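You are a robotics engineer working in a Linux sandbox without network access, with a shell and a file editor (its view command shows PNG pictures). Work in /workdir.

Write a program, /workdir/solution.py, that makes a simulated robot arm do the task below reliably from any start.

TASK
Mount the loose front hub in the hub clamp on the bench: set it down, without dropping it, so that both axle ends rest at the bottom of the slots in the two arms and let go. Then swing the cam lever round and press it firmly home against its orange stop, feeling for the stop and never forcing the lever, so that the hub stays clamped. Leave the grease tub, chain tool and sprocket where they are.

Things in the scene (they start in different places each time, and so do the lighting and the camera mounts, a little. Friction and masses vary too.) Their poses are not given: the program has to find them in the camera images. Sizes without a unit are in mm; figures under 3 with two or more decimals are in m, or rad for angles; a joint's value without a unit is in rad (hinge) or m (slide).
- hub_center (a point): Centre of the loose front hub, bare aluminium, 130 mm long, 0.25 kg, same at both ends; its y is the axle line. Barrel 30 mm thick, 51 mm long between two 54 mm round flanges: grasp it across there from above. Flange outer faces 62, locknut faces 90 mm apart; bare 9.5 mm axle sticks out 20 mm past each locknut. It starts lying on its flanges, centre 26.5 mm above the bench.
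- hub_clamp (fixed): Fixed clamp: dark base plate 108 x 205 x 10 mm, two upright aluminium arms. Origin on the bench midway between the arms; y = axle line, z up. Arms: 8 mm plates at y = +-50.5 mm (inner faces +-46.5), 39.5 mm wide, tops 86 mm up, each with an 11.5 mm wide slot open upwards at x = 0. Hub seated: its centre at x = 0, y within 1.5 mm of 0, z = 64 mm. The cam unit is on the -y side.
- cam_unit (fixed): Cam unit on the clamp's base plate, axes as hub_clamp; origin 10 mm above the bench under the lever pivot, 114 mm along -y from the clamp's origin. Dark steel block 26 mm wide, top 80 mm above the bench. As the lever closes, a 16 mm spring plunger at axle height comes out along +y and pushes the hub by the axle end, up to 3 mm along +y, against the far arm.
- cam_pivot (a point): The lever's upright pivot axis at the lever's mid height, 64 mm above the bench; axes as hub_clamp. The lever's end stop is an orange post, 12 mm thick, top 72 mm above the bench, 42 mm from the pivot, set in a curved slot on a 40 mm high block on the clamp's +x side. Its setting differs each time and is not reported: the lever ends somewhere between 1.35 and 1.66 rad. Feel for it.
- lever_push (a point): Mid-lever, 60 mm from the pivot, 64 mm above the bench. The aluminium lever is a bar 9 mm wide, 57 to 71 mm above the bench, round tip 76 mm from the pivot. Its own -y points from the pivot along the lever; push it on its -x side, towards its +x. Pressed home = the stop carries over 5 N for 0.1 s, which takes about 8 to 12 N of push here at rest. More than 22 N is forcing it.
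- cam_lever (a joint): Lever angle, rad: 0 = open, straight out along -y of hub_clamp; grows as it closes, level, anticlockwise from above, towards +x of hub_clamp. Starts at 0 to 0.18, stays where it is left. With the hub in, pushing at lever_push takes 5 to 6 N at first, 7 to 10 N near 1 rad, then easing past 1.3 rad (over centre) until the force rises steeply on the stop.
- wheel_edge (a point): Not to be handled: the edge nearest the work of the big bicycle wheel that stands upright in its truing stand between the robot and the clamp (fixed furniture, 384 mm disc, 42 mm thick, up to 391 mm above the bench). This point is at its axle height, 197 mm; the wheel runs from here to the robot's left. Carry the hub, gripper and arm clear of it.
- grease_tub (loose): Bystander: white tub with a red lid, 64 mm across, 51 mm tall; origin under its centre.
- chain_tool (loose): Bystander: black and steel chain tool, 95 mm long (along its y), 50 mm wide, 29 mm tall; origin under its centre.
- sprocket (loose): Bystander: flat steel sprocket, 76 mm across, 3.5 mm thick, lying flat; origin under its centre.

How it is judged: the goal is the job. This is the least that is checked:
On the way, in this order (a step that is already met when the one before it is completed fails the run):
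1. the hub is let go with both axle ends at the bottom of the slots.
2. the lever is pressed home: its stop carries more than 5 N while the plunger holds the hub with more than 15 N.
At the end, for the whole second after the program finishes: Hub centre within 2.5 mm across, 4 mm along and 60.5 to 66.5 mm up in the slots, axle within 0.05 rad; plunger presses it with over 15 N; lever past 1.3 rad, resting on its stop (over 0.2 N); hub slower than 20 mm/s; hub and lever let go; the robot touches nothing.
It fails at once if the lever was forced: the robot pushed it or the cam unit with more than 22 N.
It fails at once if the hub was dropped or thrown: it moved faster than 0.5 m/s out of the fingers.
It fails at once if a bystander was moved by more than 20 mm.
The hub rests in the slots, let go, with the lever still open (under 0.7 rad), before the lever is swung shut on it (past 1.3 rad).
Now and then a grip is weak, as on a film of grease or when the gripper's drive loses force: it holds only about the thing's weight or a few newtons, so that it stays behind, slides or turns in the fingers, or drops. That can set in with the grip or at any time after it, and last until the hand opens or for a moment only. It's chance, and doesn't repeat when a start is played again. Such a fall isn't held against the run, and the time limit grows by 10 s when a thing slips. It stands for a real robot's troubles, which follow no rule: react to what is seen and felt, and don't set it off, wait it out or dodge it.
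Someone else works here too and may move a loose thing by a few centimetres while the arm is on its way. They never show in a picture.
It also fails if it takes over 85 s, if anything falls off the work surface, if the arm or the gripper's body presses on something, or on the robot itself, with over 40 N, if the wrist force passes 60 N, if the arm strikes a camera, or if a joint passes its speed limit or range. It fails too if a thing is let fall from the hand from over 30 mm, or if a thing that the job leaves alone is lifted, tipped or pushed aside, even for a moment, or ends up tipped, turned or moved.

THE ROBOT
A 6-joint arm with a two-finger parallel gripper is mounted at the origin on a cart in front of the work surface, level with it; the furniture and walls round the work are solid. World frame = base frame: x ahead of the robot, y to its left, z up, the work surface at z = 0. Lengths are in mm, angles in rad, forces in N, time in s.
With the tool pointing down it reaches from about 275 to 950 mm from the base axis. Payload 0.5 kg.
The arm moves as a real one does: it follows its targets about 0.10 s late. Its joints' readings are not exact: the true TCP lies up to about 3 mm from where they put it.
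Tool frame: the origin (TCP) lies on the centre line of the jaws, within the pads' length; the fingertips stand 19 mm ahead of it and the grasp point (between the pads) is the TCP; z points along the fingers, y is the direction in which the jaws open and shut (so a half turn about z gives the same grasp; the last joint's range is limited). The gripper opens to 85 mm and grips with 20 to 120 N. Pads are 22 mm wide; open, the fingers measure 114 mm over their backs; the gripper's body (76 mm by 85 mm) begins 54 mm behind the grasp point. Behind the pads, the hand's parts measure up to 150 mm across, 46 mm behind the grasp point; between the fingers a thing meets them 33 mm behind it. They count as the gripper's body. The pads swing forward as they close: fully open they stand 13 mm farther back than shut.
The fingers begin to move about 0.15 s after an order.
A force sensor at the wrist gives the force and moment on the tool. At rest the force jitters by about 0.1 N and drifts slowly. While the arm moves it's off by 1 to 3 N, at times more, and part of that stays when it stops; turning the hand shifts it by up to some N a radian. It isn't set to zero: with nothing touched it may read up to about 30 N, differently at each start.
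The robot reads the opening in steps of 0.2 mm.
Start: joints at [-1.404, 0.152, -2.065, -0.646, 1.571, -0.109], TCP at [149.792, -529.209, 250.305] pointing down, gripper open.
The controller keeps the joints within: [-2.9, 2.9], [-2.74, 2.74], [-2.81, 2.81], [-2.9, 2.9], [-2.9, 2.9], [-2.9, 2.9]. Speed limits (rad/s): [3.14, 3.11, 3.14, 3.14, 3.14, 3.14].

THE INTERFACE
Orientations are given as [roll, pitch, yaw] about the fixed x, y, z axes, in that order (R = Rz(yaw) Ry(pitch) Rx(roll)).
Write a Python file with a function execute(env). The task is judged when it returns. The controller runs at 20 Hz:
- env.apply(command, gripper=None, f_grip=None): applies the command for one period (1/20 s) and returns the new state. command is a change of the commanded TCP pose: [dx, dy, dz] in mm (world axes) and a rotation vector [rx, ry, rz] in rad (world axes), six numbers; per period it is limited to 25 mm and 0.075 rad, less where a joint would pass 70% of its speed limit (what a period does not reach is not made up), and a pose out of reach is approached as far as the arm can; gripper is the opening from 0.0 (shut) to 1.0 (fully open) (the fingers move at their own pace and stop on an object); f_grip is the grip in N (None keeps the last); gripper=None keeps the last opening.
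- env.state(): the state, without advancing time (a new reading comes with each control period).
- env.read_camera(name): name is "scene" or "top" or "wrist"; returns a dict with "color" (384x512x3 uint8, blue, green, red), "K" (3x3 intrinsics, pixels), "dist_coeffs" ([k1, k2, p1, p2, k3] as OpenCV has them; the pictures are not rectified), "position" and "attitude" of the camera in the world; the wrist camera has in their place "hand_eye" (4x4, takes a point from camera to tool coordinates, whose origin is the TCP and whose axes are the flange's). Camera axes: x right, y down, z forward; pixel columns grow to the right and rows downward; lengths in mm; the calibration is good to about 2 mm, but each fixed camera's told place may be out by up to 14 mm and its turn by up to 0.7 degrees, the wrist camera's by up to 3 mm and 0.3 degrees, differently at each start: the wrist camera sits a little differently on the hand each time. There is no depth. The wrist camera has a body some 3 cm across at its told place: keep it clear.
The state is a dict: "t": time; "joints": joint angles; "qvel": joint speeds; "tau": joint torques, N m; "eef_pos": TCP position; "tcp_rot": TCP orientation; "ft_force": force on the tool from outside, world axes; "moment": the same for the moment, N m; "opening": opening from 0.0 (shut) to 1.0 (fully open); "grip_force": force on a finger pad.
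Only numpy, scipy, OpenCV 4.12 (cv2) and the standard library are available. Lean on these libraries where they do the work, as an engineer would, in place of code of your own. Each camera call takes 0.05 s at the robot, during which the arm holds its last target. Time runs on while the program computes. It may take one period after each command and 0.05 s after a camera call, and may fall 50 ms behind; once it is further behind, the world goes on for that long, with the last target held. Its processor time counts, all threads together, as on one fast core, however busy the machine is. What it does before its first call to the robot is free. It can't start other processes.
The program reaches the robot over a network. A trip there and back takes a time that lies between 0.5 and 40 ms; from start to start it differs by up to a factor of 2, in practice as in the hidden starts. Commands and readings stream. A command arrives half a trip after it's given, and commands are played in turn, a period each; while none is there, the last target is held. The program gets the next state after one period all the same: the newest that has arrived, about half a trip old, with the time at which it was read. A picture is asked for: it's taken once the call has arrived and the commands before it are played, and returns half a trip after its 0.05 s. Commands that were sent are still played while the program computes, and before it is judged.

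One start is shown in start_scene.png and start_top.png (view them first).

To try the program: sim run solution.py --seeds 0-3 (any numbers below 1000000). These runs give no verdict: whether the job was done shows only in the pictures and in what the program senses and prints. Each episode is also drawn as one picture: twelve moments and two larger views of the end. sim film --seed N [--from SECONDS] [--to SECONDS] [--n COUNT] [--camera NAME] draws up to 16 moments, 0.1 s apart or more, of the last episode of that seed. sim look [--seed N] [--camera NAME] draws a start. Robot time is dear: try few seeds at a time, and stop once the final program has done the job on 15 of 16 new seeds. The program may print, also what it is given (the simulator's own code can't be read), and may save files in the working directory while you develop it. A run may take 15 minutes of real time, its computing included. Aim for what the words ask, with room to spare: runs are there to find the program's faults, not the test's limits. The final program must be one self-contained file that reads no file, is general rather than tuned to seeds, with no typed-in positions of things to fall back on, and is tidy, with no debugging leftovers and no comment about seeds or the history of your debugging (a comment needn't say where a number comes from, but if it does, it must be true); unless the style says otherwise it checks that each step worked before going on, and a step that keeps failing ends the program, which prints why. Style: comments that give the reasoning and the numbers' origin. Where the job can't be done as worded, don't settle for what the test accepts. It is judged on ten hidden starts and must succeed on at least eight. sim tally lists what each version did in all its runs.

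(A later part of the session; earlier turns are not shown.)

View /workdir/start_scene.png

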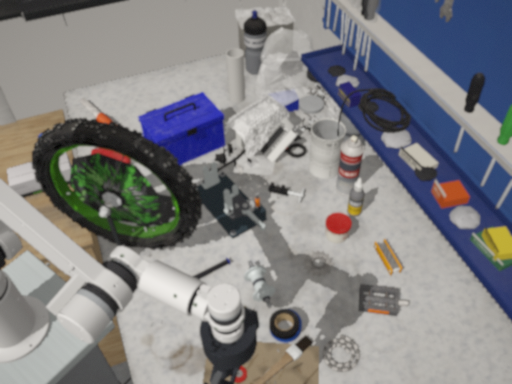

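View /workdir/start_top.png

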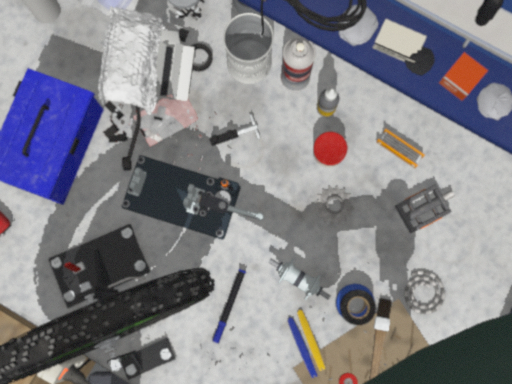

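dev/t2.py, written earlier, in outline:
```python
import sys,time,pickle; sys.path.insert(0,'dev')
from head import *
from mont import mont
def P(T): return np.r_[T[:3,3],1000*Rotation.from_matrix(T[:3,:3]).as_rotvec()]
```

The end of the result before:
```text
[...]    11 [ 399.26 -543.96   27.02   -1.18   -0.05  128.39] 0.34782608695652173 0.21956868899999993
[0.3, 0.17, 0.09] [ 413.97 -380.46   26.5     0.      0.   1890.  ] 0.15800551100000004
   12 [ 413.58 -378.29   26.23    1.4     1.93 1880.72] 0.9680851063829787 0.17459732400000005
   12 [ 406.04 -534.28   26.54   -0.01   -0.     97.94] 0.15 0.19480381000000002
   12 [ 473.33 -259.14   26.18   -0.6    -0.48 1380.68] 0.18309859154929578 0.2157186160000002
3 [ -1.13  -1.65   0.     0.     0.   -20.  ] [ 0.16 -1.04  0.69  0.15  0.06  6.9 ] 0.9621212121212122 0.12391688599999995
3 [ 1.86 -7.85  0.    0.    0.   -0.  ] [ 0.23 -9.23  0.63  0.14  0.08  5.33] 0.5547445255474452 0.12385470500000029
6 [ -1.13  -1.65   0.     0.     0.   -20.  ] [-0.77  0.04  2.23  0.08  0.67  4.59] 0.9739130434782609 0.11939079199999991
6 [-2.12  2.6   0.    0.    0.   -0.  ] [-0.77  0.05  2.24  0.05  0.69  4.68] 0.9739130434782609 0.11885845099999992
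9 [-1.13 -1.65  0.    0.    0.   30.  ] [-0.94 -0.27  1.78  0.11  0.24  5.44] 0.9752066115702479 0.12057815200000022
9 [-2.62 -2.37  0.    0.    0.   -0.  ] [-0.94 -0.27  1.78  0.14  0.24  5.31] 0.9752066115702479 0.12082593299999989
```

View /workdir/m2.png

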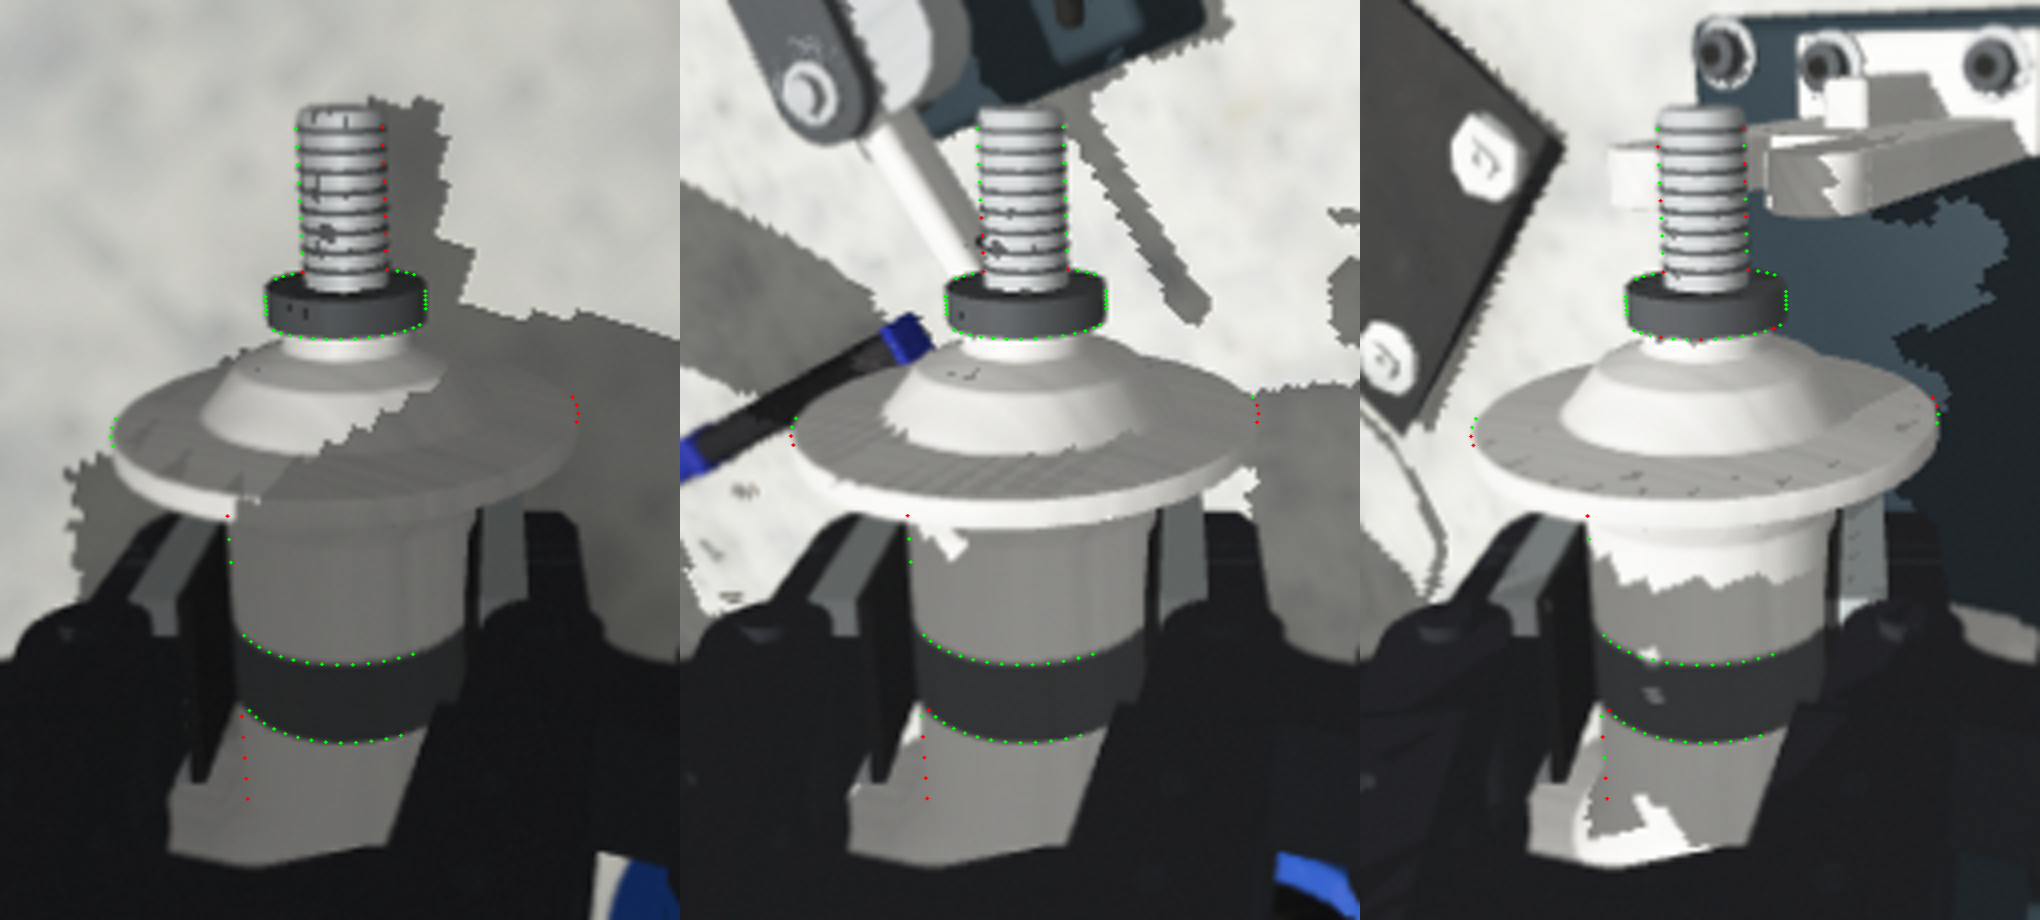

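```bash
cd /workdir; cat > dev/t5.py <<'E'
from t2 import *
R=[Rotation.from_euler('xyz',s['s']['tcp_rot']).as_matrix() for s in sh]
A=np.vstack([np.c_[r,np.eye(3)] for r in R[:14]]);F=np.concatenate([s['s']['ft_force'] for s in sh[:14]])
x=np.linalg.lstsq(A,F,rcond=None)[0];print(x,(A@x-F).reshape(-1,3))
d=pickle.load(open('data/start0.pkl','rb'))['top']
for a in [f'pics/look_{i}.png' for i in [1,2,3,6,7,8,9,10,11]]+['start_top.png']:
    d['color']=cv2.imread(a);v=View(d)
    print([(round(s,2),int(T[0,3]),round(float(fit(HUB,[v],T,[3,3,1,.01,1e-4,.05],(2,1.5)).support),2)) for s,T in spot_hub(v,26.5,v.aim(0),520,6)])
t=np.array([x[2]['t'] for x in l]);e=np.array([x[2]['eef_pos']-x[0] for x in l]);c=np.array([x[0] for x in l])
for i in range(len(l)-75,len(l)):print(round(t[i],2),c[i],e[i],l[i][2]['ft_force'])
E
python3 dev/t5.py
```

```text
[-4.73 -2.35  0.49  2.14  1.12 -9.8 ] [[ 0.07 -0.09  0.2 ]
 [ 0.14  0.23  0.26]
 [-0.12  0.09  0.17]
 [-0.13 -0.23 -0.01]
 [-0.04  0.11 -0.17]
 [-0.05  0.27 -0.04]
 [ 0.03  0.27  0.11]
 [-0.13  0.07 -0.11]
 [ 0.4  -0.05  0.21]
 [-0.25 -0.13  0.04]
 [-0.09 -0.25 -0.09]
 [ 0.06 -0.36 -0.3 ]
 [ 0.    0.1  -0.27]
 [ 0.12 -0.02 -0.02]]
[(0.68, 420, 0.91), (0.29, 677, 0.33), (0.23, 650, 0.41), (0.21, 350, 0.38), (0.2, 775, 0.47), (0.2, 886, 0.2)]
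[(0.48, 883, 0.49), (0.36, 444, 0.86), (0.28, 699, 0.32), (0.22, 294, 0.27), (0.19, 381, 0.42), (0.19, 667, 0.27)]
[(0.29, 787, 0.4), (0.28, 835, 0.42), (0.23, 433, 0.83), (0.23, 377, 0.4), (0.21, 710, 0.32), (0.19, 651, 0.28)]
[(0.48, 424, 0.98), (0.21, 792, 0.42), (0.2, 698, 0.42), (0.19, 368, 0.35), (0.18, 890, 0.35), (0.17, 379, 0.28)]
[(0.58, 410, 0.96), (0.26, 622, 0.32), (0.24, 862, 0.4), (0.24, 663, 0.42), (0.24, 874, 0.3), (0.23, 758, 0.41)]
[(0.48, 422, 0.93), (0.28, 359, 0.37), (0.26, 887, 0.2), (0.24, 673, 0.41), (0.24, 875, 0.35), (0.22, 347, 0.43)]
[(0.47, 413, 0.93), (0.4, 426, 0.5), (0.28, 668, 0.25), (0.23, 710, 0.43), (0.21, 368, 0.28), (0.19, 800, 0.33)]
[(0.53, 425, 0.88), (0.42, 883, 0.48), (0.24, 697, 0.33), (0.23, 374, 0.28), (0.23, 277, 0.3), (0.2, 385, 0.5)]
[(0.72, 404, 0.99), (0.25, 670, 0.37), (0.24, 357, 0.26), (0.24, 874, 0.37), (0.23, 889, 0.23), (0.22, 339, 0.47)]
[(0.44, 400, 0.99), (0.27, 369, 0.39), (0.27, 660, 0.33), (0.24, 336, 0.42), (0.24, 861, 0.28), (0.2, 860, 0.27)]
30.23 [ 431.46 -375.23  132.86] [-11.26  -4.89  -2.37] [ -3.88   1.58 -13.66]
30.28 [ 439.85 -371.73  134.96] [-18.07  -7.13  -4.47] [ -3.67   1.68 -13.52]
30.33 [ 450.  -367.5  137.5] [-24.41  -9.28  -6.4 ] [ -4.7    1.34 -13.54]
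30.38 [ 461.46 -362.73  140.36] [-29.54 -11.3   -7.8 ] [ -3.62   2.11 -13.91]
30.43 [ 473.73 -357.61  143.43] [-33.16 -13.03  -8.53] [ -4.14  -0.75 -14.23]
30.48 [ 486.27 -352.39  146.57] [-35.18 -14.3   -8.66] [ -4.44   1.19 -12.78]
30.53 [ 498.54 -347.27  149.64] [-35.6  -15.    -8.35] [ -3.62  -0.02 -11.81]
30.58 [ 510.  -342.5  152.5] [-34.46 -15.02  -7.65] [ -2.28  -0.86 -12.8 ]
30.63 [ 520.15 -338.27  155.04] [-31.81 -14.36  -6.73] [ -4.72  -0.33 -13.53]
30.68 [ 528.54 -334.77  157.14] [-27.82 -13.05  -5.62] [ -3.58   0.01 -11.  ]
30.73 [ 534.81 -332.16  158.7 ] [-22.57 -11.16  -4.31] [ -3.97   1.5  -11.22]
30.78 [ 538.69 -330.55  159.67] [-16.38  -8.77  -2.97] [ -2.68   2.1  -12.38]
30.83 [ 540. -330.  160.] [-9.47 -6.04 -1.53] [ -0.61   0.9  -11.97]
30.88 [ 540. -330.  160.] [-3.47 -3.62 -0.4 ] [ -1.65   0.37 -11.7 ]
30.93 [ 540. -330.  160.] [ 0.09 -2.15  0.14] [ -1.75  -0.17 -11.13]
30.98 [ 540. -330.  160.] [ 1.2  -1.4   0.19] [ -2.    -0.17 -11.51]
31.03 [ 540. -330.  160.] [ 0.71 -0.89  0.03] [ -3.05  -0.17 -12.06]
31.08 [ 540. -330.  160.] [ 0.31 -0.67 -0.09] [ -2.82  -0.25 -11.69]
31.13 [ 540. -330.  160.] [ 0.19 -0.6  -0.15] [ -2.83  -0.35 -11.7 ]
31.18 [ 540. -330.  160.] [ 0.14 -0.56 -0.16] [ -2.85  -0.24 -11.7 ]
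31.23 [ 540. -330.  160.] [ 0.1  -0.53 -0.17] [ -2.62  -0.08 -11.78]
31.28 [ 540. -330.  160.] [ 0.08 -0.52 -0.17] [ -2.8   -0.17 -11.79]
31.33 [ 540. -330.  160.] [ 0.07 -0.53 -0.18] [ -2.75  -0.23 -11.69]
31.66 [ 540.2  -329.02  159.85] [-0.16 -1.48 -0.03] [ -2.77  -0.25 -11.85]
31.71 [ 540.81 -326.11  159.39] [-0.77 -4.39  0.43] [ -2.84  -0.27 -11.82]
31.76 [ 541.81 -321.32  158.64] [-1.72 -9.1   1.16] [ -3.24  -0.56 -11.58]
31.81 [ 543.17 -314.76  157.62] [ -2.53 -14.76   2.4 ] [ -2.7   -1.29 -11.3 ]
31.86 [ 544.89 -306.55  156.34] [ -3.38 -20.18   3.76] [ -3.34  -1.06 -11.27]
31.91 [ 546.9  -296.87  154.82] [ -4.41 -24.44   4.66] [ -3.31  -1.51 -12.  ]
31.96 [ 549.19 -285.9   153.11] [ -5.34 -28.07   5.24] [ -3.86  -0.63 -11.84]
32.01 [ 551.69 -273.88  151.23] [ -6.12 -31.1    5.64] [ -3.79  -0.64 -11.02]
32.06 [ 554.37 -261.05  149.23] [ -6.76 -33.5    5.94] [ -3.11   0.08 -10.99]
32.11 [ 557.15 -247.66  147.13] [ -7.19 -35.33   6.22] [ -3.08  -0.56 -11.74]
32.16 [ 560. -234.  145.] [ -7.53 -36.59   6.43] [ -2.95  -0.58 -10.82]
32.21 [ 562.85 -220.34  142.87] [ -7.66 -37.23   6.59] [ -2.3   -1.67 -12.2 ]
32.26 [ 565.63 -206.95  140.77] [ -7.65 -37.18   6.64] [ -1.73  -0.74 -13.31]
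32.31 [ 568.31 -194.12  138.77] [ -7.49 -36.34   6.56] [ -0.89  -2.53 -13.92]
32.36 [ 570.81 -182.1   136.89] [ -7.22 -34.8    6.32] [ -2.74  -1.45 -13.01]
32.41 [ 573.1  -171.13  135.18] [ -6.81 -32.51   5.98] [ -2.62  -0.72 -12.11]
32.46 [ 575.11 -161.45  133.66] [ -6.24 -29.53   5.78] [ -3.24  -0.46 -10.51]
32.51 [ 576.83 -153.24  132.38] [ -5.48 -25.99   5.72] [ -1.75  -0.17 -12.48]
32.56 [ 578.19 -146.68  131.36] [ -4.53 -21.91   5.75] [ -2.63  -0.51 -12.01]
32.61 [ 579.19 -141.89  130.61] [ -3.4  -17.43   5.82] [ -2.43  -1.76 -11.73]
32.66 [ 579.8  -138.98  130.15] [ -2.11 -12.72   5.88] [ -1.61  -1.48 -12.44]
32.71 [ 580. -138.  130.] [-0.85 -7.81  5.42] [ -1.41  -1.24 -11.41]
32.76 [ 580. -138.  130.] [ 0.07 -3.68  4.49] [ -1.81  -1.01 -11.13]
32.81 [ 580. -138.  130.] [ 0.4  -1.36  3.44] [ -2.    -1.39 -11.97]
32.86 [ 580. -138.  130.] [ 0.37 -0.55  2.52] [ -2.24  -1.69 -12.5 ]
32.91 [ 580. -138.  130.] [ 0.26 -0.48  1.9 ] [ -2.26  -2.11 -12.35]
32.96 [ 580. -138.  130.] [ 0.23 -0.42  1.52] [ -2.16  -2.1  -12.35]
33.01 [ 580. -138.  130.] [ 0.21 -0.38  1.31] [ -2.45  -2.05 -12.09]
33.06 [ 580. -138.  130.] [ 0.2  -0.37  1.17] [ -2.35  -1.91 -12.02]
33.11 [ 580. -138.  130.] [ 0.2  -0.35  1.06] [ -2.23  -1.83 -11.91]
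33.16 [ 580. -138.  130.] [ 0.19 -0.34  0.97] [ -2.06  -1.76 -12.01]
33.21 [ 580. -138.  130.] [ 0.17 -0.34  0.91] [ -2.03  -1.75 -11.98]
33.53 [ 580.   -138.    129.39] [ 0.15 -0.31  1.32] [ -2.16  -1.94 -11.95]
33.58 [ 580.   -138.    127.61] [ 0.17 -0.31  3.09] [ -2.25  -1.85 -11.87]
33.63 [ 580.   -138.    124.85] [ 0.33 -0.38  5.69] [ -1.87  -1.8  -11.75]
33.68 [ 580.   -138.    121.36] [ 0.55 -0.45  8.41] [ -1.78  -1.93 -11.19]
33.73 [ 580.  -138.   117.5] [ 0.67 -0.49 10.49] [ -2.2   -1.78 -11.64]
33.78 [ 580.   -138.    113.64] [ 0.64 -0.49 11.47] [ -1.49  -2.59 -11.27]
33.83 [ 580.   -138.    110.15] [ 0.46 -0.42 11.23] [ -1.13  -2.13 -11.76]
33.88 [ 580.   -138.    107.39] [ 0.18 -0.32  9.79] [ -1.47  -2.72 -11.74]
33.93 [ 580.   -138.    105.61] [-0.12 -0.21  7.42] [ -1.61  -2.4  -12.  ]
33.98 [ 580. -138.  105.] [-0.38 -0.11  4.4 ] [ -2.16  -2.14 -11.99]
34.03 [ 580. -138.  105.] [-0.56 -0.06  1.69] [ -2.19  -2.28 -11.97]
34.08 [ 580. -138.  105.] [-0.62 -0.02  0.13] [ -2.1   -2.   -12.23]
34.13 [ 580. -138.  105.] [-0.51 -0.06 -0.32] [ -2.25  -1.99 -12.43]
34.18 [ 580. -138.  105.] [-0.31 -0.14 -0.25] [ -2.15  -1.85 -12.14]
34.23 [ 580. -138.  105.] [-0.27 -0.13 -0.25] [ -2.03  -1.86 -12.08]
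34.28 [ 580. -138.  105.] [-0.26 -0.15 -0.24] [ -2.1   -1.81 -11.91]
34.33 [ 580. -138.  105.] [-0.27 -0.14 -0.24] [ -2.06  -1.78 -12.09]
34.38 [ 580. -138.  105.] [-0.26 -0.16 -0.23] [ -2.1   -1.9  -11.99]
34.43 [ 580. -138.  105.] [-0.26 -0.16 -0.23] [ -2.13  -1.76 -12.05]
34.48 [ 580. -138.  105.] [-0.27 -0.15 -0.24] [ -2.03  -1.83 -12.08]
```

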